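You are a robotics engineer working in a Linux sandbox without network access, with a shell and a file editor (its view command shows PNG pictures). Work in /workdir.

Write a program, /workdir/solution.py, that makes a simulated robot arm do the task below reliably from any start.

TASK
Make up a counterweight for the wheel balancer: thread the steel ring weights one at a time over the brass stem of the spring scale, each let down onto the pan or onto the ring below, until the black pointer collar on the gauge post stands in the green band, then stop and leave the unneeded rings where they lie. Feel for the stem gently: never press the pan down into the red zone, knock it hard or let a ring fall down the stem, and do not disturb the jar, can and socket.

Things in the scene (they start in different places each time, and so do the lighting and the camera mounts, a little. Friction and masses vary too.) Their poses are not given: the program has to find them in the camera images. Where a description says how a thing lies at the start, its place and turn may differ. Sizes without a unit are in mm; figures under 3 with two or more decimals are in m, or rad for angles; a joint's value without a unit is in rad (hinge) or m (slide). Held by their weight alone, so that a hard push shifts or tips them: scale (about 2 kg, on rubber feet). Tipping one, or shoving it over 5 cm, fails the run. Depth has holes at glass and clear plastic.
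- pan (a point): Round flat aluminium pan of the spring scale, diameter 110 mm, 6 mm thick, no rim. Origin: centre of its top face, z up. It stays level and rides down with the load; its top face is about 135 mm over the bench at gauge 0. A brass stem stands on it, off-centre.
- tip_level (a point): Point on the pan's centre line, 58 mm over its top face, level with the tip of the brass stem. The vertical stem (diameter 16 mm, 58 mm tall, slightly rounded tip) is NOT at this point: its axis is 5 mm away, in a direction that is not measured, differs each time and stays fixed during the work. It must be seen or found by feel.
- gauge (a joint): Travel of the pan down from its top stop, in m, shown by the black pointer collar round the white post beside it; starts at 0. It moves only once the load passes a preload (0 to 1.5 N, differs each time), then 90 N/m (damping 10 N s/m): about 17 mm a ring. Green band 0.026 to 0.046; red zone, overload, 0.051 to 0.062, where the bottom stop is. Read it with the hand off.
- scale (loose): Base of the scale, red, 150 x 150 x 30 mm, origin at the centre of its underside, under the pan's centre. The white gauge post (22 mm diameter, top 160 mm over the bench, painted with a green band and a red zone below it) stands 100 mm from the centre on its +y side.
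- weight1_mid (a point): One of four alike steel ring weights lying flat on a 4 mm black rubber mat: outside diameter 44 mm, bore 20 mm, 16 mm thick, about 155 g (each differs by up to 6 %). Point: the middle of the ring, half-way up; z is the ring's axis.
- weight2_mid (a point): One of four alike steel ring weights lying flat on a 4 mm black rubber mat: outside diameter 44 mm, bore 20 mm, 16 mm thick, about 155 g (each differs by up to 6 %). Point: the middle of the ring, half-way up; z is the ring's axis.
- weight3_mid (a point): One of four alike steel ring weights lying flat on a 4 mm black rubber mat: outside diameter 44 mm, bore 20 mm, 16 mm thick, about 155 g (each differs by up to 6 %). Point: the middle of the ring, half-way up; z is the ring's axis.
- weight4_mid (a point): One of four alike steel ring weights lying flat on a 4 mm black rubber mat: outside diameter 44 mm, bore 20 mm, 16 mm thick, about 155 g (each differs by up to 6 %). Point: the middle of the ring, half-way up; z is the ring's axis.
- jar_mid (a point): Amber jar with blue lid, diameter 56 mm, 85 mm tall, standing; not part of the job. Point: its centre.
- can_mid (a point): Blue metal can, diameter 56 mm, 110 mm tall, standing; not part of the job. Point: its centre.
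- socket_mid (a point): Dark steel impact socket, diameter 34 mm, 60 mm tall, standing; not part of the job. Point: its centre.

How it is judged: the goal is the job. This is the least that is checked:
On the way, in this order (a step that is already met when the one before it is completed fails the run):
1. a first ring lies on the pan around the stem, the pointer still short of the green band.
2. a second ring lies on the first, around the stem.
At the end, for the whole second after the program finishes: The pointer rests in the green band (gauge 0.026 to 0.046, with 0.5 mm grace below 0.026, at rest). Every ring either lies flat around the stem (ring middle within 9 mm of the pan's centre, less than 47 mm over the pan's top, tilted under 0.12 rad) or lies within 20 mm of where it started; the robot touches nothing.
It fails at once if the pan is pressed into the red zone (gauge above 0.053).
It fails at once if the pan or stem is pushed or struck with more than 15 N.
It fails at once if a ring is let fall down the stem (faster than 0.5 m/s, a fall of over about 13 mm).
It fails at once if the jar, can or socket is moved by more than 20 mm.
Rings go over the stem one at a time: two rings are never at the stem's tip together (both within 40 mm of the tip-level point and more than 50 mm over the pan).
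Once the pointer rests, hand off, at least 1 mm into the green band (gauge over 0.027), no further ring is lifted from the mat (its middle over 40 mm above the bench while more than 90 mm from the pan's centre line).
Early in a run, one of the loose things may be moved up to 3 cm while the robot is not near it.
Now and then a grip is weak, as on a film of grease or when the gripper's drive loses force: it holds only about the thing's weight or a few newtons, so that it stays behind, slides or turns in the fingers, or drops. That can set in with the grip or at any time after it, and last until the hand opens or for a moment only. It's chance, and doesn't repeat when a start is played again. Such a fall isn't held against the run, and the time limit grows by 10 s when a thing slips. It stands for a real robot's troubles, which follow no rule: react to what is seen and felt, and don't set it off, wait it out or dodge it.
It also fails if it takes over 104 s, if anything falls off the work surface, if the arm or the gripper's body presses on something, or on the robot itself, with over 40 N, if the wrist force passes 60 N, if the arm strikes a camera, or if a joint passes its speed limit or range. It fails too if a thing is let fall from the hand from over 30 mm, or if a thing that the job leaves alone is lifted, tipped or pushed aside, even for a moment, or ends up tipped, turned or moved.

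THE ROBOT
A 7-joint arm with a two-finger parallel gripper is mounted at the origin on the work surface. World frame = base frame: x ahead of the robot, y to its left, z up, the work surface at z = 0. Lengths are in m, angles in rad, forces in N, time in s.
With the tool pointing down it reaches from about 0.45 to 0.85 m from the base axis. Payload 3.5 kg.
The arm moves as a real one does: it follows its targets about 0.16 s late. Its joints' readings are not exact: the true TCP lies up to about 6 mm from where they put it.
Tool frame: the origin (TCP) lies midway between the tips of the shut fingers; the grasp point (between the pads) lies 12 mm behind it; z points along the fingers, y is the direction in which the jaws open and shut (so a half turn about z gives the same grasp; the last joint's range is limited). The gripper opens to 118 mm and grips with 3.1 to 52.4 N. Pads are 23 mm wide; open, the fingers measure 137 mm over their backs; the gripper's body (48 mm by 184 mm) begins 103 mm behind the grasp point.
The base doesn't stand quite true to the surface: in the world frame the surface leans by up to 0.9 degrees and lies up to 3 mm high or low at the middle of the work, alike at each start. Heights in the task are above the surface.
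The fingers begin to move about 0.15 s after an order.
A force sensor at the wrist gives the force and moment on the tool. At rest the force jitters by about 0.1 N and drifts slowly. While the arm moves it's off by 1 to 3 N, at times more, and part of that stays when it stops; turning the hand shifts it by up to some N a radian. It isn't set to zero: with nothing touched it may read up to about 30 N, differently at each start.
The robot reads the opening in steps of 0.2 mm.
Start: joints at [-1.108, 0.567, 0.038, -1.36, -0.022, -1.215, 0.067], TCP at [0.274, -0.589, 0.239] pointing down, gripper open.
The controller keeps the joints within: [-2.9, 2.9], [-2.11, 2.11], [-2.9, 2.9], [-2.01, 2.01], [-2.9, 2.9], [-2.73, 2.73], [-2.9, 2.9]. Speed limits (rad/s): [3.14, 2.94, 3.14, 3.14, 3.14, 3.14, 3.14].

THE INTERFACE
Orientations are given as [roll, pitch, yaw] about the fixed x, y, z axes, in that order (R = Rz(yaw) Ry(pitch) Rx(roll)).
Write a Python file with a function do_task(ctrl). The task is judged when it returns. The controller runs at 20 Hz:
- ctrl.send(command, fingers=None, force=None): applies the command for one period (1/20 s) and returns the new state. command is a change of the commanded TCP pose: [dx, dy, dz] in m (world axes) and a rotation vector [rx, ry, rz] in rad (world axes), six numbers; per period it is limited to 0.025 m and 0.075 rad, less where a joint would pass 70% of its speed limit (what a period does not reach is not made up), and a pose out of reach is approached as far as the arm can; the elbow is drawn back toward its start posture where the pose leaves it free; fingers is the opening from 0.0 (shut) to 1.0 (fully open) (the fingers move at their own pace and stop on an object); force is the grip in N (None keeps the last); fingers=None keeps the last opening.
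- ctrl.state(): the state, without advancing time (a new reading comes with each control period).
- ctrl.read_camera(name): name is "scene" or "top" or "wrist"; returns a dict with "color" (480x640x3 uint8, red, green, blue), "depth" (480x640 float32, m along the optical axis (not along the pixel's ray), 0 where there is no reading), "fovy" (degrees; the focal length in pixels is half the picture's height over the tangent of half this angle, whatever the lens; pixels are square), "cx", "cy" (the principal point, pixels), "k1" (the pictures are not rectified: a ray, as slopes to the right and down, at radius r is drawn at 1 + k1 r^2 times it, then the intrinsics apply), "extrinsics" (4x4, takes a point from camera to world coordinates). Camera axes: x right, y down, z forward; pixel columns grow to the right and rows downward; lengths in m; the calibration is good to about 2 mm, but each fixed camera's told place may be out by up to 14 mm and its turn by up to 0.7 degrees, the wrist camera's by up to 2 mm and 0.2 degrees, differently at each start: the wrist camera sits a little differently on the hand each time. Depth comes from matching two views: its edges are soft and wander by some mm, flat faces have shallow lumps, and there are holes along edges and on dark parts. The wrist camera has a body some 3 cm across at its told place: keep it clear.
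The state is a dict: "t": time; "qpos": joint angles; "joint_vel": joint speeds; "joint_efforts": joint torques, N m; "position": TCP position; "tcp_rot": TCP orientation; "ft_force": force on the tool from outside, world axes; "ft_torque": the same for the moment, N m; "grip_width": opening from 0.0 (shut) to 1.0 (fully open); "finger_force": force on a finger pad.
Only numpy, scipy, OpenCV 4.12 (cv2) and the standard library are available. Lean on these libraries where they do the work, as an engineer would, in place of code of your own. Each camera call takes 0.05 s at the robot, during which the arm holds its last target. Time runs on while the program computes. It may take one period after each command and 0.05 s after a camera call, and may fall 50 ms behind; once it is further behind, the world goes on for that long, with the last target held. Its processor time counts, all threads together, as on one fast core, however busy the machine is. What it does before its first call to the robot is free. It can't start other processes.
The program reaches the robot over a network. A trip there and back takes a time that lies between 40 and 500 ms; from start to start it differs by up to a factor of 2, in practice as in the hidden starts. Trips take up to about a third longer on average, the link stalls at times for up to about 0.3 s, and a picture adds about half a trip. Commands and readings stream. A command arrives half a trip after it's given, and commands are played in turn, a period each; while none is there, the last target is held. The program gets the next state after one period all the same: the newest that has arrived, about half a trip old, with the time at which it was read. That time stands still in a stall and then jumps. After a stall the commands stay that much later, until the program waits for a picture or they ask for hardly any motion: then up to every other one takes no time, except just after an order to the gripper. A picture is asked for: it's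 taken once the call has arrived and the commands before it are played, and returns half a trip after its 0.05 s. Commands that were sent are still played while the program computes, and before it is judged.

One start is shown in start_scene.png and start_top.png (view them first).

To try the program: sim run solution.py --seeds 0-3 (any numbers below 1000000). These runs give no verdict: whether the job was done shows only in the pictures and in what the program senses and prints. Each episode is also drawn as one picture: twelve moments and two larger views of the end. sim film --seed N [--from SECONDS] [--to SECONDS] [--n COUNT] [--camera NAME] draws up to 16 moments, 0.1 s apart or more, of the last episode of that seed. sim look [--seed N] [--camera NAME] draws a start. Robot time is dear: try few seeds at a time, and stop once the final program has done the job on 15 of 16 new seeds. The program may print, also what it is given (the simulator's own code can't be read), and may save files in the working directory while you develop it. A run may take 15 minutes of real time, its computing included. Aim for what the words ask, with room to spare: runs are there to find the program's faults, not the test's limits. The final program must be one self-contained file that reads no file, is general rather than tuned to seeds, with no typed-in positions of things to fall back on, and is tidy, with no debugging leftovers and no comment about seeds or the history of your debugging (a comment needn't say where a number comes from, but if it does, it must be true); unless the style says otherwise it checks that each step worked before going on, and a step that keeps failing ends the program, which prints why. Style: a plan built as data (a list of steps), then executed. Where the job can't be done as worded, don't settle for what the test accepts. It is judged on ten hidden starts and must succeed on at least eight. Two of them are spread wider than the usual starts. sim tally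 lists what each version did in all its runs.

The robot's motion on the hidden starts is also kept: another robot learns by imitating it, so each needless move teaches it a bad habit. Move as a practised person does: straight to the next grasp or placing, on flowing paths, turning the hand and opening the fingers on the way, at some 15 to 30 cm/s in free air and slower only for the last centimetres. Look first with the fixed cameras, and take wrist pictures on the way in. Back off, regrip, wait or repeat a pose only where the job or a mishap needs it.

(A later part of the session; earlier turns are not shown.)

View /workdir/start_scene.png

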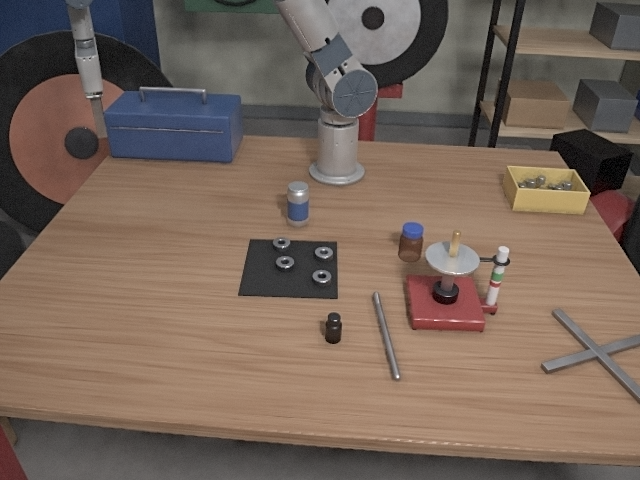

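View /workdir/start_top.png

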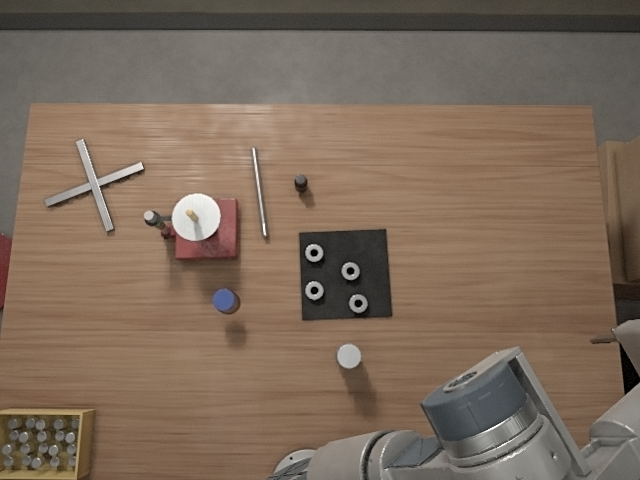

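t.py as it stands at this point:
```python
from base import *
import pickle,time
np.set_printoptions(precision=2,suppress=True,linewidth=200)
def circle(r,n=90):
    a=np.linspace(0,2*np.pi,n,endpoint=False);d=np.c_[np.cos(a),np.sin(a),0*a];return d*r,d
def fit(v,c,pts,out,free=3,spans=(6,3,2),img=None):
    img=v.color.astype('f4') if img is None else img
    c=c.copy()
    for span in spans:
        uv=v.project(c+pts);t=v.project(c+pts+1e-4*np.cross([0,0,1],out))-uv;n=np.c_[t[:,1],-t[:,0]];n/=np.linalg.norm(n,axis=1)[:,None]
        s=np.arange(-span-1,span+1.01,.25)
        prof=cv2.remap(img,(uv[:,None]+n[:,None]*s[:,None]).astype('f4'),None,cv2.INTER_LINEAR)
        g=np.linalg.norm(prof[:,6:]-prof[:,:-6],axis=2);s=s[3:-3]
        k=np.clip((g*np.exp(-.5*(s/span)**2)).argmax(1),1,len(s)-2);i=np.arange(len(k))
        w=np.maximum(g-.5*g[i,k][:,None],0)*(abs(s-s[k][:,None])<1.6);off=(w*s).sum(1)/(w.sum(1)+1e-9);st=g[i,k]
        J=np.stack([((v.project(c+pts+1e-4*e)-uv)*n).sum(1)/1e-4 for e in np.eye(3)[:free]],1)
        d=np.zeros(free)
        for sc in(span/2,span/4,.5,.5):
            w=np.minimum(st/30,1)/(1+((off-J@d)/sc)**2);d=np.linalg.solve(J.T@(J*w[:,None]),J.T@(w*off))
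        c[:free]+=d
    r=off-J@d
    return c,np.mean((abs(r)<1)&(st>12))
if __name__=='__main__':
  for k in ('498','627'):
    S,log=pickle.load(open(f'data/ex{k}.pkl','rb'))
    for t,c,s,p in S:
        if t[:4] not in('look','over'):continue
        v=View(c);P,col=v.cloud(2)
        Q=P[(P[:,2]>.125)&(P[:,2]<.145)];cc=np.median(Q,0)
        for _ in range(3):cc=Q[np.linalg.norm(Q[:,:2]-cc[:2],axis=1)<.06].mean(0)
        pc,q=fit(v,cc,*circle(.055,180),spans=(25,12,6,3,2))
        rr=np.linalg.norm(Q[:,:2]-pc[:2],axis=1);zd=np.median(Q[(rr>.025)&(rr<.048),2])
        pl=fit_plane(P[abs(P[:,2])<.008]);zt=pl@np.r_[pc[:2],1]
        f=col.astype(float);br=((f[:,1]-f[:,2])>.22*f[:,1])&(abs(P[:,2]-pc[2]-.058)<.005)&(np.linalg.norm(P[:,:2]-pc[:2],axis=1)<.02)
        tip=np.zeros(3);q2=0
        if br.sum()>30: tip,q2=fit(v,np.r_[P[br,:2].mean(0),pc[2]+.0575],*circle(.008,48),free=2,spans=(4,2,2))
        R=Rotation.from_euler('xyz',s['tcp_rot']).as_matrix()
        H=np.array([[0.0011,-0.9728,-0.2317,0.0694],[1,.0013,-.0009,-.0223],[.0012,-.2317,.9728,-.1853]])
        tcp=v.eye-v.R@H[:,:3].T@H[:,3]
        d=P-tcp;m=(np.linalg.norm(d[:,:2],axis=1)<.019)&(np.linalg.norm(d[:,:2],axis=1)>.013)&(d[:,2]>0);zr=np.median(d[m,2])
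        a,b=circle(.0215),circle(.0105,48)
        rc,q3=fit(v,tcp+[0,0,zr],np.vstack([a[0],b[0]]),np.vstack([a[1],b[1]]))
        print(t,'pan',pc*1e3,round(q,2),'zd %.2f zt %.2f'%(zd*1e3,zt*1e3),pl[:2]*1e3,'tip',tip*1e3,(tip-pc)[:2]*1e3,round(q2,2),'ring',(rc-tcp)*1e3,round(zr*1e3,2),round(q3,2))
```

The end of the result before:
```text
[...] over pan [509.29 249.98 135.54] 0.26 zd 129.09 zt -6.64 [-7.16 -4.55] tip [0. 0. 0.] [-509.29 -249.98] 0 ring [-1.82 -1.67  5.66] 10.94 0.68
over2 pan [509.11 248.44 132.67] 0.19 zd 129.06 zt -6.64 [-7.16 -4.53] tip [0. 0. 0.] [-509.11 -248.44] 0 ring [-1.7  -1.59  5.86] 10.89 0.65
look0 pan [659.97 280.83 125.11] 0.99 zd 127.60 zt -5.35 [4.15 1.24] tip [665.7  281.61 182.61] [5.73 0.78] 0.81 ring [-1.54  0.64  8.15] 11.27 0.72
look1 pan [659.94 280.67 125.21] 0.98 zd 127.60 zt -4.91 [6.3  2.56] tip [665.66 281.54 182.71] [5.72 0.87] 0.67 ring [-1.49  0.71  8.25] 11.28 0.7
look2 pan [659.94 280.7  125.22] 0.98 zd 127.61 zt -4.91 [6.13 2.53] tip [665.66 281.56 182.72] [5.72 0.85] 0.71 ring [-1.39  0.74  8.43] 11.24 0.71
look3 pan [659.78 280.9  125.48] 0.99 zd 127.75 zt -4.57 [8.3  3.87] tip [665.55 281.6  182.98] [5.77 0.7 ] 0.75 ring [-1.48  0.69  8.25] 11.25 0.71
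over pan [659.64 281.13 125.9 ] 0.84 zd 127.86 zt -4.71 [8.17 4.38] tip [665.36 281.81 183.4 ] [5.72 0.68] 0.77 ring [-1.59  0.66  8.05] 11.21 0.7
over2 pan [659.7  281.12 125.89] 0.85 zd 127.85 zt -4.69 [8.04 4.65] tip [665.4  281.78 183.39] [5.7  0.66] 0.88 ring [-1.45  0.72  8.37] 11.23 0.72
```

```bash
cd /workdir; cat > solution.py <<'E'
"""Thread ring weights over the stem of a spring scale until its pointer stands in the green band.

The top camera gives the layout. The wrist camera then sees the held ring and the stem's tip in one
picture, so the errors of arm and camera cancel. The gauge is read, hand off, as the travel of the
pan, which carries the pointer. The plan is the list of steps made by build_plan().
"""
from collections import Counter, namedtuple

import cv2
import numpy as np
from scipy.ndimage import uniform_filter1d
from scipy.spatial.transform import Rotation

# The things (m)
RING_RADIUS, RING_HEIGHT = 0.022, 0.016
RING_FACE_EDGES = (0.0210, 0.0107)  # radii of the top face, within its bevels
MAT_HEIGHT = 0.004
PAN_RADIUS, PAN_HEIGHT = 0.0546, 0.135
STEM_RADIUS, STEM_HEIGHT, STEM_OFFSET = 0.008, 0.058, 0.005
GREEN_FROM, GREEN_TO = 0.0264, 0.046  # a little inside the band's lower edge
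MOST_RINGS = 3
WORK_AREA = np.array([[0.25, -0.60], [0.98, 0.60]])

# The robot (m, s, N)
PERIOD = 0.05
FULL_OPENING, OPENING = 0.118, 0.062
GRIP_FORCE = 20.0
GRIP_DEPTH = 0.012  # fingertips below the ring's top face
NEAREST_REACH = 0.46
FAST, NEAR, GENTLE, FEELING = 0.28, 0.15, 0.06, 0.035
ACCELERATION, TURN_RATE = 0.7, 1.2

# The way of working (m)
HOVER = 0.075  # fingertips over a ring for the wrist picture
SIGHT_OFFSET = np.array([0.048, 0.035, -0.088])  # the pan from the TCP, in the hand's heading
ENGAGE = 0.014  # stem inside the bore when the threading is checked
SINK = 0.010  # pan travel under a ring before the fingers open
MOST_FAILURES = 4

UP = np.array([0.0, 0.0, 1.0])
Ring = namedtuple("Ring", "top axis")  # centre and normal of the upper face
Step = namedtuple("Step", "action ring")


class Mishap(Exception):
    """A step did not work; the plan goes on from the action named in resume, if there is one."""

    def __init__(self, reason, resume=None):
        super().__init__(reason)
        self.resume = resume


# ---------------------------------------------------------------- geometry

def apart(a, b):
    """Horizontal distance."""
    return np.linalg.norm((np.asarray(a) - b)[..., :2], axis=-1)


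def at_height(point, z):
    return np.array([point[0], point[1], z])


def bearing(point):
    return np.arctan2(point[1], point[0])


def tilt_of(axis):
    return np.arccos(np.clip(axis[2], -1.0, 1.0))


def leaning(axis):
    """The shortest turn that takes the vertical to axis."""
    return Rotation.from_rotvec(np.cross(UP, axis) / np.sinc(tilt_of(axis) / np.pi))


def pointing_down(yaw):
    return Rotation.from_euler("xyz", [np.pi, 0.0, yaw])


def circle(radius, count):
    angle = np.linspace(0.0, 2 * np.pi, count, endpoint=False)
    return radius * np.column_stack([np.cos(angle), np.sin(angle), np.zeros(count)])


def fit_plane(points):
    """Coefficients of z = a x + b y + c, outliers dropped."""
    for _ in range(4):
        terms = np.column_stack([points[:, :2], np.ones(len(points))])
        plane = np.linalg.lstsq(terms, points[:, 2], rcond=None)[0]
        error = points[:, 2] - terms @ plane
        points = points[np.abs(error) <= 2.2 * error.std()]
    return plane


def rounded_path(corners, blend):
    """Dense points along a polyline whose corners are rounded over the distance blend."""
    corners = np.array(corners)
    corners = corners[np.r_[np.linalg.norm(np.diff(corners, axis=0), axis=1) > 1e-5, True]]
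    u = np.linspace(0.0, 1.0, 40)[:, None]
    pieces, here = [], corners[0]
    for i in range(1, len(corners) - 1):
        back, ahead = here - corners[i], corners[i + 1] - corners[i]
        share = 1.0 if i == len(corners) - 2 else 0.5
        enter = corners[i] + back * min(1.0, blend / np.linalg.norm(back))
        leave = corners[i] + ahead * min(share, blend / np.linalg.norm(ahead))
        pieces += [here + u * (enter - here),
                   (1 - u) ** 2 * enter + 2 * u * (1 - u) * corners[i] + u ** 2 * leave]
        here = leave
    return np.vstack(pieces + [here + u * (corners[-1] - here)])


# ---------------------------------------------------------------- seeing

class View:
    """One colour and depth picture with its camera model."""

    def __init__(self, shot):
        self.color, self.depth = shot["color"], shot["depth"]
        self.focal = self.depth.shape[0] / 2 / np.tan(np.radians(shot["fovy"]) / 2)
        self.centre, self.k1 = np.array([shot["cx"], shot["cy"]]), shot["k1"]
        self.pose = np.asarray(shot["extrinsics"])
        self.axes, self.eye = self.pose[:3, :3], self.pose[:3, 3]
        rows, columns = np.nonzero(self.depth[::2, ::2] > 0)
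        drawn_x, drawn_y = (2 * columns - shot["cx"]) / self.focal, (2 * rows - shot["cy"]) / self.focal
        scale = 1.0
        for _ in range(3):
            scale = 1 + self.k1 * (drawn_x ** 2 + drawn_y ** 2) / scale ** 2
        z = self.depth[2 * rows, 2 * columns]
        self.cloud = np.column_stack([drawn_x / scale * z, drawn_y / scale * z, z]) @ self.axes.T + self.eye

    def project(self, points):
        local = (points - self.eye) @ self.axes
        slopes = local[..., :2] / local[..., 2:]
        return slopes * (1 + self.k1 * (slopes ** 2).sum(-1, keepdims=True)) * self.focal + self.centre

    def colors_at(self, points):
        """Colours at a two-dimensional array of world points."""
        pixels = self.project(points).astype(np.float32)
        return cv2.remap(self.color, pixels, None, cv2.INTER_LINEAR).astype(np.float32)

    def shows(self, points):
        """Which world points are in the picture and not behind something."""
        pixels = np.rint(self.project(points)).astype(int)
        inside = np.clip(pixels, 4, np.array(self.depth.shape[::-1]) - 5)
        depth = self.depth[inside[:, 1], inside[:, 0]]
        expected = (points - self.eye) @ self.axes[:, 2]
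        return (pixels == inside).all(1) & ((depth == 0) | (depth > 0.95 * expected))

    def around(self, point, radius):
        near = (np.abs(self.cloud[:, 0] - point[0]) < radius) & (np.abs(self.cloud[:, 1] - point[1]) < radius)
        return self.cloud[near]


class Grid:
    """Square cells over a horizontal rectangle."""

    def __init__(self, low, high, cell):
        self.low, self.cell = np.array(low[:2]), cell
        self.shape = tuple(np.rint((np.array(high[:2]) - self.low) / cell).astype(int) + 1)

    def points(self, plane):
        x, y = self.low[:, None, None] + np.indices(self.shape) * self.cell
        return np.dstack([x, y, plane[0] * x + plane[1] * y + plane[2]])

    def highest(self, points, values, empty):
        """Per cell, the highest value of the points in it."""
        index = np.rint((points[:, :2] - self.low) / self.cell).astype(int)
        inside = ((index >= 0) & (index < self.shape)).all(1)
        image = np.full(self.shape, empty, np.float32)
        np.maximum.at(image, tuple(index[inside].T), values[inside].astype(np.float32))
        return image

    def annulus(self, inner, outer, reach):
        count = int(round(reach / self.cell))
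        radius = np.hypot(*np.mgrid[-count:count + 1, -count:count + 1]) * self.cell
        return ((radius >= inner) & (radius <= outer)).astype(np.float32)

    def match(self, image, template):
        padded = cv2.copyMakeBorder(image, *[len(template) // 2] * 4, cv2.BORDER_REPLICATE)
        return cv2.matchTemplate(padded, template, cv2.TM_CCOEFF_NORMED)

    def peaks(self, score, least, count):
        """Up to count best places (x, y, cell), a ring's radius or more apart."""
        score, found = score.copy(), []
        while len(found) < count:
            _, best, _, (j, i) = cv2.minMaxLoc(score)
            if best < least:
                break
            found.append((*(self.low + np.array([i, j]) * self.cell), (i, j)))
            cv2.circle(score, (j, i), int(RING_RADIUS / self.cell) + 1, least - 1.0, -1)
        return found


def fit_circles(view, centre, axis, radii, spans, free_height=False):
    """Move concentric circles onto the picture's edges; returns their centre and the share that fits.

    spans are the search distances in pixels, one for each pass.
    """
    frame = leaning(axis).as_matrix()
    rim = np.vstack([circle(r, int(30 + 2500 * r)) for r in radii]) @ frame.T
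    moves = frame.T[:3 if free_height else 2]
    total, image = len(rim), view.color.astype(np.float32)
    rim = rim[view.shows(centre + rim)]
    if len(rim) < 0.3 * total:
        return centre, 0.0
    for span in spans:
        pixels = view.project(centre + rim)
        along = view.project(centre + rim + 0.01 * np.cross(axis, rim)) - pixels
        across = along[:, ::-1] * [1, -1] / np.linalg.norm(along, axis=1, keepdims=True)
        steps = np.arange(-span - 1.5, span + 1.6, 0.25)
        probes = (pixels[:, None] + across[:, None] * steps[:, None]).astype(np.float32)
        profile = cv2.remap(image, probes, None, cv2.INTER_LINEAR)
        contrast, steps = np.linalg.norm(profile[:, 6:] - profile[:, :-6], axis=2), steps[3:-3]
        best = (contrast * np.exp(-0.5 * (steps / span) ** 2)).argmax(1)
        strength = contrast[np.arange(len(rim)), best]
        crest = np.maximum(contrast - strength[:, None] / 2, 0) * (np.abs(steps - steps[best, None]) < 1.6)
        offset = crest @ steps / (crest.sum(1) + 1e-9)
        jacobian = np.column_stack(
            [((view.project(centre + rim + 1e-4 * move) - pixels) * across).sum(1) / 1e-4 for move in moves])
        shift = np.zeros(len(moves))
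        for scale in (span, span / 2, span / 3):
            weight = np.minimum(strength / 30, 1) / (1 + ((offset - jacobian @ shift) / scale) ** 2)
            root = np.sqrt(weight)
            shift = np.linalg.lstsq(jacobian * root[:, None], offset * root, rcond=None)[0]
        centre = centre + shift @ moves
    return centre, np.sum((np.abs(offset - jacobian @ shift) < 1.5) & (strength > 10)) / total


def fit_ring(view, top, axis=UP):
    """The ring near a guess: its face from the depth, its centre from the edges. None if there is none."""
    points = view.around(top, 0.035)
    for band, spans in ((0.008, (8, 4)), (0.003, (4, 2)), (0.002, (2, 2))):
        local = leaning(axis).inv().apply(points - top)
        radius = np.hypot(local[:, 0], local[:, 1])
        face = points[(radius > 0.013) & (radius < 0.0185) & (np.abs(local[:, 2]) < band)]
        if len(face) < 25:
            return None
        plane = fit_plane(face)
        axis = np.r_[-plane[:2], 1.0] / np.linalg.norm(np.r_[plane[:2], 1.0])
        top, share = fit_circles(view, at_height(top, plane @ [top[0], top[1], 1.0]), axis, RING_FACE_EDGES, spans)
    return Ring(top, axis) if share > 0.5 else None


def rings_below(view, ceiling, centre, reach):
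    """The rings that a wrist picture shows around centre, lower than ceiling."""
    points = view.around(centre, reach)
    points = points[points[:, 2] < ceiling]
    grid = Grid(centre - reach, centre + reach, 0.0025)
    height = grid.highest(points, points[:, 2], -1.0)
    unseen = height < -0.5
    lowest = cv2.erode(np.where(unseen, 1.0, height).astype(np.float32), np.ones((9, 9)))
    height = np.where(unseen, np.where(lowest < 0.5, lowest, 0.0), height).astype(np.float32)
    face, bore, outside = (grid.annulus(*radii, 0.032) for radii in ((0.013, 0.019), (0, 0.007), (0.026, 0.031)))
    level, hole, ground = (cv2.filter2D(height, -1, mask / mask.sum()) for mask in (face, bore, outside))
    rough = np.sqrt(np.maximum(cv2.filter2D(height ** 2, -1, face / face.sum()) - level ** 2, 0))
    score = np.minimum(level - hole, RING_HEIGHT) + np.clip(level - ground, 0, RING_HEIGHT) - 2 * rough
    rings = []
    for x, y, cell in grid.peaks(score, 0.006, 8):
        ring = fit_ring(view, np.array([x, y, level[cell]]))
        if ring and all(np.linalg.norm(ring.top - other.top) > RING_HEIGHT / 2 for other in rings):
            rings.append(ring)
    return rings


def find_pan(view, guess, reach):
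    """Centre of the pan's top face within reach of guess, or None."""
    points = view.around(guess, reach + PAN_RADIUS)
    rise = points[:, 2] - guess[2]
    counts, edges = np.histogram(rise, np.arange(-0.06, 0.021, 0.002))
    rise = rise - (edges[uniform_filter1d(counts.astype(float), 3).argmax()] + 0.001)
    on_pan, lower = np.abs(rise) < 0.008, rise < -0.03
    if on_pan.sum() < 100:
        return None
    grid = Grid(guess - reach - PAN_RADIUS, guess + reach + PAN_RADIUS, 0.003)
    votes = grid.highest(points, on_pan, 0.0) - grid.highest(points, lower, 0.0)
    score = cv2.filter2D(votes, -1, grid.annulus(0, PAN_RADIUS, PAN_RADIUS), borderType=cv2.BORDER_CONSTANT)
    x, y, _ = grid.peaks(score, -1e6, 1)[0]
    centre = np.array([x, y, np.median(points[on_pan, 2])])
    centre, share = fit_circles(view, centre, UP, [PAN_RADIUS], (10, 5, 2))
    return centre if share > 0.5 else None


def pan_level(view, pan):
    """Height of the pan's face in the depth picture, or None."""
    points = view.around(pan, PAN_RADIUS)
    radius = apart(points, pan)
    rise = points[:, 2] - pan[2]
    face = points[(radius > 0.033) & (radius < 0.049) & (rise < 0.008) & (rise > -0.06)]
    return np.median(face[:, 2]) if len(face) > 100 else None


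def measure_pan(view, guess):
    """The pan's centre in a wrist picture; its height is the mean of that by depth and that by size."""
    pan = find_pan(view, guess, 0.06)
    level = None if pan is None else pan_level(view, pan)
    if level is None:
        return None
    sized, share = fit_circles(view, at_height(pan, level), UP, [PAN_RADIUS], (3, 2, 2), free_height=True)
    if share < 0.5 or abs(sized[2] - level) > 0.004:
        return None
    return sized + (sized - view.eye) * (level - sized[2]) / 2 / (sized[2] - view.eye[2])


def find_tip(view, guess, reach):
    """Centre of the stem's brass tip within reach of guess and at its height, or None."""
    grid = Grid(guess - reach - 0.012, guess + reach + 0.012, 0.0004)
    colors = view.colors_at(grid.points([0, 0, guess[2]]))
    brass = (colors[..., 1] - colors[..., 2]) / (colors[..., 1] + 20)
    score = grid.match(brass, grid.annulus(0, STEM_RADIUS - 0.0005, 0.011))
    score[apart(grid.points([0, 0, 0]), guess) > reach] = 0
    for x, y, _ in grid.peaks(score, 0.5, 1):
        return fit_circles(view, np.array([x, y, guess[2]]), UP, [STEM_RADIUS - 0.0003], (2, 2))[0]
    return None


class Layout:
    """What a fixed camera shows of the bench. Heights are above the bench."""

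    def __init__(self, view):
        self.view = view
        inside = ((view.cloud[:, :2] > WORK_AREA[0]) & (view.cloud[:, :2] < WORK_AREA[1])).all(1)
        self.points = view.cloud[inside]
        self.bench = fit_plane(self.points[np.abs(self.points[:, 2]) < 0.04][::4])
        self.points[:, 2] -= self.points[:, :2] @ self.bench[:2] + self.bench[2]

    def tall_things(self):
        return self.points[(self.points[:, 2] > 0.03) & (self.points[:, 2] < 0.2)]

    def rings(self, least):
        """Places that look like a ring of steel, the likeliest first."""
        top = MAT_HEIGHT + RING_HEIGHT
        grid = Grid(*WORK_AREA, 0.0025)
        colors = self.view.colors_at(grid.points(self.bench + top * UP))
        steel = colors[..., 2] - 0.5 * colors[..., 0]
        score = grid.match(steel, grid.annulus(0.010, RING_RADIUS, 0.028))
        return [np.array([x, y, top]) for x, y, _ in grid.peaks(score, least, 8)]

    def pan(self, near=None):
        level = self.points[np.abs(self.points[:, 2] - PAN_HEIGHT) < 0.014]
        if near is None:
            grid = Grid(*WORK_AREA, 0.006)
            disc = grid.annulus(0, PAN_RADIUS, PAN_RADIUS)
            near = grid.peaks(cv2.filter2D(grid.highest(level, np.ones(len(level)), 0.0), -1, disc), 0, 1)[0]
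        bench = self.bench @ [near[0], near[1], 1.0]
        pan = find_pan(self.view, at_height(near, bench + PAN_HEIGHT), 0.04)
        return None if pan is None else at_height(pan, PAN_HEIGHT)


# ---------------------------------------------------------------- moving

class Arm:
    """Smooth TCP paths on the controller's pose increments."""

    def __init__(self, ctrl):
        self.ctrl = ctrl
        camera = ctrl.read_camera("wrist")["extrinsics"]
        self.state = ctrl.state()
        self.position, self.rotation = self.measured()
        tool = np.eye(4)
        tool[:3, :3], tool[:3, 3] = self.rotation.as_matrix(), self.position
        self.tool_in_camera = np.linalg.inv(camera) @ tool
        self.opening = FULL_OPENING
        self.forces = [np.array(self.state["ft_force"])]

    def measured(self):
        return np.array(self.state["position"]), Rotation.from_euler("xyz", self.state["tcp_rot"])

    def width(self):
        return self.state["grip_width"] * FULL_OPENING

    def force(self, periods=3):
        return np.mean(self.forces[-periods:], axis=0)

    def picture(self, camera):
        view = View(self.ctrl.read_camera(camera))
        self.state = self.ctrl.state()
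        return view

    def pose_in(self, view):
        """The TCP's pose at the moment of a wrist picture."""
        tool = view.pose @ self.tool_in_camera
        return tool[:3, 3], Rotation.from_matrix(tool[:3, :3])

    def send(self, position, rotation):
        change = np.r_[position - self.position, (rotation * self.rotation.inv()).as_rotvec()]
        self.state = self.ctrl.send(change, fingers=self.opening / FULL_OPENING, force=GRIP_FORCE)
        self.position, self.rotation = position, rotation
        self.forces.append(np.array(self.state["ft_force"]))

    def hold(self, seconds, until=lambda: False):
        for _ in range(round(seconds / PERIOD)):
            if until():
                return True
            self.send(self.position, self.rotation)
        return until()

    def still(self):
        return np.abs(self.state["joint_vel"]).max() < 0.015

    def catch_up(self):
        """If the arm could not follow its targets, take up the pose where it has come to rest."""
        def arrived():
            return np.linalg.norm(self.measured()[0] - self.position) < 0.006

        if not self.hold(1.0, until=arrived):
            self.position, self.rotation = self.measured()

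    def move(self, corners, speed, rotation=None, blend=0.03, alarm=lambda: False):
        """Follow a rounded path, turning on the way. On an alarm, brake and return False."""
        path = rounded_path([self.position, *corners], blend)
        length = np.r_[0.0, np.cumsum(np.linalg.norm(np.diff(path, axis=0), axis=1))]
        start = self.rotation
        turn = np.zeros(3) if rotation is None else (rotation * start.inv()).as_rotvec()
        distance = np.linspace(0.0, length[-1], 200)
        pace = np.minimum(speed, np.sqrt(2 * ACCELERATION * np.minimum(distance, distance[::-1])))
        time = np.r_[0.0, np.cumsum(2 * np.diff(distance) / (pace[1:] + pace[:-1] + 1e-9))]
        count = int(max(time[-1], 1.5 * np.linalg.norm(turn) / TURN_RATE) / PERIOD) + 1
        progress = np.interp(np.arange(count + 3) / count - 1 / count, time / (time[-1] + 1e-12), distance)
        progress = uniform_filter1d(progress, 3, mode="nearest")
        ticks = np.arange(len(progress))
        tick, rate, alarmed = 0.0, 1.0, False
        while tick < ticks[-1]:
            alarmed = alarmed or alarm()
            if alarmed:
                rate -= 3 * ACCELERATION * PERIOD / speed
                if rate <= 0:
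                    break
            tick = min(tick + rate, ticks[-1])
            along, u = np.interp(tick, ticks, progress), tick / ticks[-1]
            self.send(np.array([np.interp(along, length, axis) for axis in path.T]),
                      Rotation.from_rotvec(turn * u * u * (3 - 2 * u)) * start)
        return not alarmed


def clearance(position, rotation, obstacles):
    """Sideways room between the obstacle points and the open hand on its way down to a pose."""
    x, y, z = np.abs(rotation.inv().apply(obstacles - position).T[:2]).tolist() + \
        [rotation.inv().apply(obstacles - position)[:, 2]]
    room = 1.0
    for half_x, half_y, above in ((0.012, OPENING / 2 + 0.010, 0.002), (0.024, 0.092, 0.110)):
        gap = np.hypot(np.maximum(np.array(x) - half_x, 0), np.maximum(np.array(y) - half_y, 0))
        room = min(room, gap[z < -above].min(initial=1.0))
    return room


# ---------------------------------------------------------------- the job

class Job:
    """The actions of the plan and what they know of the scene."""

    def __init__(self, ctrl):
        self.layout = Layout(View(ctrl.read_camera("top")))
        self.arm = Arm(ctrl)
        self.spare = []  # tops of the rings that lie where they started
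        self.strays = []  # tops of the rings that do not
        self.tall = None  # points on the things that the hand has to clear
        self.shift = None  # from the top camera's places to the wrist camera's
        self.target = None  # the ring being fetched
        self.pan = None
        self.sight = None  # the TCP's place for all pictures of the scale
        self.zero = None  # height of the empty pan
        self.tip = None
        self.held = None  # the ring in the hand, in the tool frame
        self.gauge = 0.0
        self.done = False

    # -- helpers

    def heading(self):
        return pointing_down(bearing(self.pan if self.sight is None else self.sight))

    def sight_for(self, pan):
        return pan - Rotation.from_euler("z", bearing(pan)).apply(SIGHT_OFFSET)

    def ring_lost(self):
        return self.arm.width() < 1.6 * RING_RADIUS

    def travel(self, goal, rotation, alarm=lambda: False):
        """Go to goal over everything on the bench, keeping clear of the arm's own base."""
        here = self.arm.position
        cruise = self.sight_for(self.pan)[2] if self.sight is None else self.sight[2]
        corners = [at_height(here, max(here[2], cruise)), at_height(goal, max(goal[2], cruise)), goal]
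        low_end = min(here, goal, key=lambda point: point[2])
        blend = np.clip(apart(low_end, self.pan) / 2, 0.03, 0.13)
        middle = (corners[0] + corners[1]) / 2
        radius = min(NEAREST_REACH, apart(here, 0), apart(goal, 0))
        if apart(middle, 0) < radius - 0.005:
            corners.insert(1, at_height(middle * (radius + 0.005) / apart(middle, 0), middle[2]))
        return self.arm.move(corners, FAST, rotation, blend, alarm)

    def best_grasp(self, ring, seen=np.empty((0, 3))):
        """(cost, TCP position, rotation): room for the hand first, then the least turning."""
        axis = ring.axis if tilt_of(ring.axis) > 0.1 else UP
        position = ring.top - GRIP_DEPTH * axis
        rims = [top + circle(RING_RADIUS, 24) for top in self.spare + self.strays
                if np.linalg.norm(top - ring.top) > RING_RADIUS]
        points = np.vstack([self.tall, seen, *rims])
        points = points[(apart(points, ring.top) < 0.14) & (points[:, 2] > ring.top[2] - RING_HEIGHT + 0.004)]
        points = points[apart(points, ring.top) > RING_RADIUS + 0.006]
        grasps = []
        for yaw in np.r_[self.arm.rotation.as_euler("xyz")[2], bearing(ring.top) + np.arange(-1.8, 1.81, 0.15)]:
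            rotation = leaning(axis) * pointing_down(yaw)
            turning = (rotation * self.arm.rotation.inv()).magnitude()
            onward = (rotation * self.heading().inv()).magnitude()
            dip = abs(rotation.apply([0, 1, 0])[2])
            cramp = max(0.014 - clearance(position, rotation, points), 0)
            grasps.append((turning + 0.8 * onward + 20 * dip + 400 * cramp, position, rotation))
        return min(grasps, key=lambda grasp: grasp[0])

    def note_rings(self, rings):
        """Bring the places of the known rings up to date; returns the rings that match none."""
        unknown = []
        for ring in rings:
            distances = [apart(ring.top, top) for top in self.spare]
            if distances and min(distances) < 0.010:
                self.spare[int(np.argmin(distances))] = ring.top
            elif apart(ring.top, self.pan) > 0.015 or ring.top[2] < self.pan[2] - 0.06:
                unknown.append(ring)
        return unknown

    def register(self, rings):
        """Shift the top camera's layout onto the rings of the first wrist picture."""
        def misfit(shift):
            return sum(min(apart(np.array(known) + shift, ring.top).min(), 0.01) for ring in rings) \
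                + 0.1 * apart(shift, 0)

        known = self.spare + [self.target]
        shifts = [ring.top - top for ring in rings for top in known if apart(ring.top, top) < 0.055]
        if shifts:
            self.shift = min(shifts, key=misfit)
            self.spare = [top + self.shift for top in self.spare]
            self.target, self.pan, self.tall = self.target + self.shift, self.pan + self.shift, self.tall + self.shift

    def ring_in_hand(self, view):
        """The held ring in the tool frame, or None."""
        position, rotation = self.arm.pose_in(view)
        local = rotation.inv().apply(view.around(position, 0.03) - position)
        between = local[(np.abs(local[:, 1]) < 0.017) & (np.abs(local[:, 0]) < 0.02)
                        & (local[:, 2] < 0.006) & (local[:, 2] > -0.035)]
        if len(between) < 100:
            return None
        for top in (at_height(self.held.top, np.median(between[:, 2])), np.median(between, axis=0)):
            ring = fit_ring(view, position + rotation.apply(top), rotation.apply(self.held.axis))
            if ring:
                return Ring(rotation.inv().apply(ring.top - position), rotation.inv().apply(ring.axis))
        return None

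    def threading_pose(self, depth):
        """The TCP pose that holds the ring level with the stem's tip this deep in its bore."""
        rotation = self.heading()
        axis = rotation.apply(self.held.axis)
        if tilt_of(axis) > 0.06:
            rotation = leaning(axis).inv() * rotation
        return self.tip + (RING_HEIGHT - depth) * UP - rotation.apply(self.held.top), rotation

    def back_off(self, reason):
        """Draw the ring off the stem and return to where the stem can be seen."""
        if not self.ring_lost():
            self.arm.move([at_height(self.arm.position, self.sight[2])], GENTLE)
        raise Mishap(reason, "carry")

    # -- actions

    def survey(self, _):
        """Find the rings, the scale and what stands in the way with the top camera."""
        self.spare, self.pan, self.tall = self.layout.rings(0.7)[:4], self.layout.pan(), self.layout.tall_things()
        if len(self.spare) < MOST_RINGS or self.pan is None:
            self.layout = Layout(self.arm.picture("top"))
            raise Mishap("the top camera does not show the rings and the scale", "survey")

    def reach(self, _):
        """Go over the handiest ring, a stray one if there is any."""
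        pool = self.strays or self.spare
        if not pool:
            raise Mishap("no ring is left")
        grasps = [self.best_grasp(Ring(top, UP)) for top in pool]
        costs = [cost + 4 * apart(top, self.pan) + 100 * max(abs(apart(top, 0) - 0.65) - 0.17, 0)
                 for top, (cost, _, _) in zip(pool, grasps)]
        choice = int(np.argmin(costs))
        self.target = pool.pop(choice)
        self.arm.opening = OPENING
        hover = self.target + HOVER * UP
        if apart(hover, self.arm.position) < 0.04 and apart(hover, self.pan) > 0.15:
            self.arm.move([hover], NEAR, grasps[choice][2])
        else:
            self.travel(hover, grasps[choice][2])

    def grasp(self, _):
        """Find the ring in a wrist picture, go down round it and close the fingers."""
        arm = self.arm
        view = arm.picture("wrist")
        ceiling = arm.pose_in(view)[0][2] - 0.03
        rings = rings_below(view, ceiling, self.target, 0.15)
        if self.shift is None:
            self.register(rings)
        near = [ring for ring in self.note_rings(rings) if apart(ring.top, self.target) < 0.045]
        if not near:
            raise Mishap("no ring lies where one was expected", "search")
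        ring = min(near, key=lambda ring: apart(ring.top, self.target))
        self.target = ring.top
        arm.catch_up()
        seen = view.around(ring.top, 0.12)[::3]
        _, position, rotation = self.best_grasp(ring, seen[seen[:, 2] < ceiling])
        above = position - rotation.apply([0, 0, 0.05])
        if (rotation * arm.rotation.inv()).magnitude() > 0.35:
            arm.move([above], NEAR, rotation)
        free = np.array(arm.state["ft_force"])
        if not arm.move([above, position], NEAR, rotation, 0.025, lambda: arm.force(2)[2] - free[2] > 8):
            raise Mishap("the fingers met something on the way down", "search")
        arm.hold(0.1)
        arm.opening = 0.0
        arm.hold(PERIOD)
        if self.zero is None:
            pan = Layout(arm.picture("top")).pan(self.pan - self.shift)
            self.pan = self.pan if pan is None else pan + self.shift
        arm.hold(1.2, until=lambda: arm.state["finger_force"] > GRIP_FORCE / 2 or self.ring_lost())
        if abs(arm.width() - 2 * RING_RADIUS) > 0.004:
            raise Mishap("the fingers did not close across the ring", "search")
        self.held = Ring(-GRIP_DEPTH * UP, -UP)

    def carry(self, _):
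        """Bring the ring beside the stem and find both in one wrist picture."""
        arm = self.arm
        if self.zero is None:
            self.sight = self.sight_for(self.pan)
        if self.ring_lost() or not self.travel(self.sight, self.heading(), self.ring_lost):
            raise Mishap("the ring slipped out of the fingers", "search")
        view = arm.picture("wrist")
        arm.catch_up()
        if self.ring_lost():
            raise Mishap("the ring slipped out of the fingers", "search")
        pan = measure_pan(view, self.pan)
        if pan is None:
            rough = find_pan(view, self.pan, 0.08)
            self.pan = self.pan if rough is None else rough
            raise Mishap("the pan is not in clear view", "carry")
        self.pan = pan
        tip = find_tip(view, pan + STEM_HEIGHT * UP, STEM_OFFSET + 0.003)
        if tip is None or abs(apart(tip, pan) - STEM_OFFSET) > 0.002:
            raise Mishap("the stem's tip is not in clear view", "carry")
        self.tip = tip
        if self.zero is None:
            self.zero = pan[2]
        held = self.ring_in_hand(view)
        if held is None or tilt_of(-held.axis) > 0.3:
            self.put_back()
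        self.held = held

    def put_back(self):
        """Set down a ring that has turned in the fingers, to take it anew."""
        arm = self.arm
        if self.travel(self.target + 0.03 * UP, arm.rotation, self.ring_lost):
            arm.hold(0.3)
            free = arm.force()
            arm.move([self.target - GRIP_DEPTH * UP], FEELING, alarm=lambda: arm.force()[2] - free[2] > 3)
        raise Mishap("the ring did not sit square in the fingers", "search")

    def thread(self, _):
        """Feel the ring over the stem's tip, and see that the pan has not given way."""
        arm = self.arm
        above, rotation = self.threading_pose(-0.004)
        arm.move([at_height(above, max(arm.position[2], above[2] + 0.015)), above], NEAR, rotation, 0.025,
                 self.ring_lost)
        arm.hold(1.0, until=lambda: apart(arm.measured()[0], above) < 0.0007 and arm.still())
        if self.ring_lost():
            raise Mishap("the ring slipped out of the fingers over the scale", "search")
        self.free = arm.force(2)
        aim = self.threading_pose(ENGAGE)[0]
        if not arm.move([aim], FEELING, alarm=lambda: self.pressing(2.5) or self.ring_lost()):
            self.back_off("the ring met the stem")
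        arm.hold(0.1)
        view = arm.picture("wrist")
        if self.ring_lost():
            raise Mishap("the ring slipped out of the fingers over the stem", "search")
        level = pan_level(view, self.pan)
        if level is None or level < self.pan[2] - 0.004:
            self.back_off("the ring bears on the stem's tip")
        self.held = self.ring_in_hand(view) or self.held
        tip = find_tip(view, self.tip, 0.003)
        print("dbg bore", (tip - self.tip) * 1e3 if tip is not None else None, self.held, level - self.pan[2],
              (self.tip - arm.pose_in(view)[0] - arm.pose_in(view)[1].apply(self.held.top)) * 1e3, arm.force() - self.free)

    def pressing(self, limit):
        push = self.arm.force() - self.free
        return push[2] > limit or np.hypot(push[0], push[1]) > 5.0

    def lay(self, number):
        """Let the ring down until the pan carries it, and open the fingers."""
        arm = self.arm
        seat = STEM_HEIGHT - (number - 1) * RING_HEIGHT
        touch = self.threading_pose(seat)[0]

        def binding():
            return self.pressing(2.5 if arm.measured()[0][2] > touch[2] + 0.004 else 5.0)

        if not arm.move([touch - SINK * UP], GENTLE, alarm=binding) and arm.measured()[0][2] > touch[2]:
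            self.back_off("the ring binds on the stem")
        arm.hold(0.6, until=lambda: arm.measured()[0][2] < touch[2] - 0.002)
        print("dbg lay", arm.force() - self.free)
        arm.opening = OPENING
        if not arm.hold(1.5, until=lambda: arm.width() > OPENING - 0.008):
            raise Mishap("the fingers do not open")

    def read(self, number):
        """With the hand off, see that the ring lies on the stack and read the gauge."""
        arm = self.arm
        arm.move([at_height(arm.position, self.sight[2]), self.sight], FAST, self.heading(), 0.04)
        arm.hold(0.1)
        view = arm.picture("wrist")
        pan = measure_pan(view, self.pan)
        if pan is None:
            raise Mishap("the pan is not in clear view", "read")
        self.pan = pan
        stack = self.stack_count(view)
        if stack != number:
            raise Mishap(f"{stack} rings lie round the stem, not {number}", "search")
        self.gauge = self.zero - pan[2]
        print(f"ring {number} lies on the scale, gauge {self.gauge * 1000:.1f} mm")
        if self.gauge > GREEN_TO:
            raise Mishap("the pointer is past the green band")
        self.done = self.gauge >= GREEN_FROM

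    def stack_count(self, view):
        """How many rings lie round the stem, from the height of the uppermost face."""
        points = view.around(self.tip, RING_RADIUS)
        radius, rise = apart(points, self.tip), points[:, 2] - self.pan[2]
        face = rise[(radius > 0.013) & (radius < 0.018) & (rise < STEM_HEIGHT + 0.005) & (rise > -0.005)]
        print("dbg stack", np.percentile(face, [10, 50, 90]))
        return round(np.median(face) / RING_HEIGHT) if len(face) > 20 else 0

    def search(self, number):
        raise Mishap("search")


# ---------------------------------------------------------------- the plan

def build_plan():
    plan = [Step("survey", 0)]
    for ring in range(1, MOST_RINGS + 1):
        plan += [Step(action, ring) for action in ("reach", "grasp", "carry", "thread", "lay", "read")]
    return plan


def do_task(ctrl):
    job, plan, failures = Job(ctrl), build_plan(), Counter()
    pending = list(plan)
    while pending and not job.done:
        step = pending.pop(0)
        try:
            getattr(job, step.action)(step.ring)
        except Mishap as mishap:
            failures[step] += 1
            print(f"{step.action} (ring {step.ring}): {mishap}")
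            if mishap.resume is None or failures[step] >= MOST_FAILURES:
                print("stopped: this step cannot be made to work")
                return
            resume = Step(mishap.resume, step.ring)
            pending = plan[plan.index(resume):] if resume in plan else [resume]
    print("done: the pointer stands in the green band" if job.done else "stopped: the pointer is short of the green band")
E
cat > harness.py <<'E'

# ---- development harness
import pickle as _pk
np.set_printoptions(precision=4,suppress=True,linewidth=160)
_task=do_task
class _Rec:
    def __init__(s,c): s.c=c;s.shots=[];s.log=[];s.tag='';s.p=np.zeros(3);s.hook=None
    def state(s): return s.c.state()
    def read_camera(s,n):
        r=s.c.read_camera(n);s.shots.append((s.tag,n,r,s.c.state()));return r
    def send(s,cmd,fingers=None,force=None):
        if s.hook: fingers,force=s.hook(s,fingers,force)
        st=s.c.send(cmd,fingers=fingers,force=force);s.p=s.p+cmd[:3]
        s.log.append((s.tag,np.r_[st['t'],s.p,st['position'],st['ft_force'],st['grip_width'],st['finger_force'],st['qpos']]));return st
HOOK=None
def do_task(ctrl):
    r=_Rec(ctrl);r.hook=HOOK
    def wrap(name,f):
        def g(self,n):
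            r.tag=f'{name}{n}';r.times.append(f"{r.tag}@{ctrl.state()['t']:.1f}");return f(self,n)
        return g
    r.times=[]
    for a in ("survey","reach","grasp","carry","thread","lay","read","search"): setattr(Job,a,wrap(a,getattr(Job,a)))
    try: _task(r)
    finally:
        print(' '.join(r.times))
        r.tag='end';r.read_camera('scene');r.read_camera('top')
        k='%05d'%(abs(r.shots[0][2]['extrinsics'][0,3])*1e6%1e5);print('rec',k)
        _pk.dump((r.shots,r.log),open(f'/workdir/data/r{k}.pkl','wb'))
E
cat > t.py <<'E'
from solution import *
import pickle,time
np.set_printoptions(precision=2,suppress=True,linewidth=200)
for i in range(12):
    t=time.process_time();L=Layout(View(pickle.load(open(f'data/s{i}.pkl','rb'))['top']));print(i,len(L.rings(.8)),len(L.rings(.7)),len(L.rings(.55)),L.pan()*1e3,time.process_time()-t)
for k in ('498','627'):
    S,log=pickle.load(open(f'data/ex{k}.pkl','rb'))
    for t,c,s,p in S:
        t0=time.process_time();v=View(c)
        if t[:4]=='ring':
            R=rings_below(v,.06,p,.15);print(t,time.process_time()-t0,[(r.top*1e3,np.degrees(r.axis[:2])) for r in R])
        if t[:4] in('look','over'):
            pan=measure_pan(v,p+[.05,0,-.09])
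            if pan is None:print(t,None);continue
            tip=find_tip(v,pan+.058*UP,.008);r=fit_ring(v,p+.011*UP)
            print(t,pan*1e3,None if tip is None else (tip-pan)*1e3,r and ((r.top-v.eye)*1e3,np.degrees(r.axis[:2])),time.process_time()-t0)
E
OMP_NUM_THREADS=1 python3 t.py
```

```text
0 4 4 6 [499.64 261.81 135.  ] 0.07297330899999999
1 4 4 6 [631.94 305.79 135.  ] 0.06230359299999999
2 4 4 6 [667.85 182.48 135.  ] 0.05969593000000001
3 4 4 6 [619.48 121.02 135.  ] 0.06472582199999999
4 4 4 5 [573.37 282.8  135.  ] 0.05720937000000004
5 4 4 6 [547.77 291.89 135.  ] 0.054691233000000006
6 4 4 6 [468.47  98.53 135.  ] 0.054909666000000024
7 4 4 5 [560.19 282.08 135.  ] 0.05561830000000001
8 4 4 5 [551.41 207.73 135.  ] 0.056225760999999985
9 4 4 5 [521.67 217.43 135.  ] 0.05108986000000004
10 4 4 6 [515.04 218.78 135.  ] 0.057901541
11 4 4 6 [605.65 193.27 135.  ] 0.054309037999999976
ring0 0.036891312999999926 [(array([ 552.34, -126.98,   16.8 ]), array([ 0.88, -0.6 ])), (array([ 462.73, -128.73,   17.53]), array([ 0.38, -0.08])), (array([536.99, -21.51,  16.99]), array([ 0.69, -0.38])), (array([455.29, -14.89,  17.62]), array([ 0.62, -0.18]))]
ring1 0.036125658000000005 [(array([ 552.34, -127.09,   16.93]), array([0.38, 0.1 ])), (array([537.04, -21.65,  16.91]), array([ 0.33, -0.09])), (array([ 462.7 , -128.88,   17.46]), array([ 0.46, -0.21])), (array([455.32, -14.97,  17.62]), array([-0.08,  0.41]))]
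look0 [487.15 247.11 129.34] [-3.34  3.62 58.  ] None 0.023446242999999978
look1 [487.1  247.03 129.27] [-3.42  3.65 58.  ] (array([ -69.01,  -23.31, -174.39]), array([1.03, 0.  ])) 0.023608755000000148
look2 [487.1  247.03 129.27] [-3.31  3.64 58.  ] (array([ -69.04,  -23.32, -174.4 ]), array([0.44, 0.18])) 0.02393614899999985
look3 [487.1  247.23 129.35] [ 5.37  7.6  58.  ] (array([ -69.07,  -23.44, -174.34]), array([ 0.81, -0.05])) 0.024004687999999996
over [487.23 247.45 129.01] [-3.48  3.6  58.  ] (array([ -69.01,  -23.11, -174.36]), array([0.67, 0.1 ])) 0.023149089000000123
over2 [487.21 247.43 128.96] [-3.41  3.58 58.  ] (array([ -68.95,  -23.13, -174.44]), array([ 0.58, -0.  ])) 0.023926790999999836
ring0 0.030464059000000043 [(array([ 497.84, -276.  ,   18.23]), array([0.32, 0.2 ])), (array([ 408.84, -309.66,   18.74]), array([ 0.25, -0.4 ])), (array([ 473.45, -360.39,   18.41]), array([0.13, 0.11]))]
ring1 0.031487532999999956 [(array([ 497.83, -276.15,   18.12]), array([-0.31, -0.22])), (array([ 409.  , -309.75,   18.96]), array([ 0.38, -0.21])), (array([ 473.37, -360.5 ,   18.36]), array([0.08, 0.24]))]
look0 [659.85 281.1  127.42] [ 5.72  0.77 58.  ] None 0.023291092999999874
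look1 [659.82 281.03 127.46] [ 5.66  0.86 58.  ] (array([ -69.24,  -21.82, -174.11]), array([0.5 , 0.33])) 0.024701515999999923
look2 [659.83 281.05 127.47] [ 5.7   0.89 58.  ] (array([ -69.46,  -21.51, -174.12]), array([-0.02,  0.14])) 0.02471876899999992
look3 [659.87 281.25 127.63] [ 5.71  0.64 58.  ] (array([ -69.59,  -21.22, -174.09]), array([0.26, 0.04])) 0.02454842700000004
over [659.91 281.45 127.93] [ 5.69  0.73 58.  ] (array([ -69.57,  -21.34, -174.13]), array([ 0.24, -0.04])) 0.024087890999999972
over2 [659.93 281.45 127.92] [ 5.66  0.7  58.  ] (array([ -69.6,  -21.3, -174.1]), array([0.26, 0.21])) 0.02405167099999983
```

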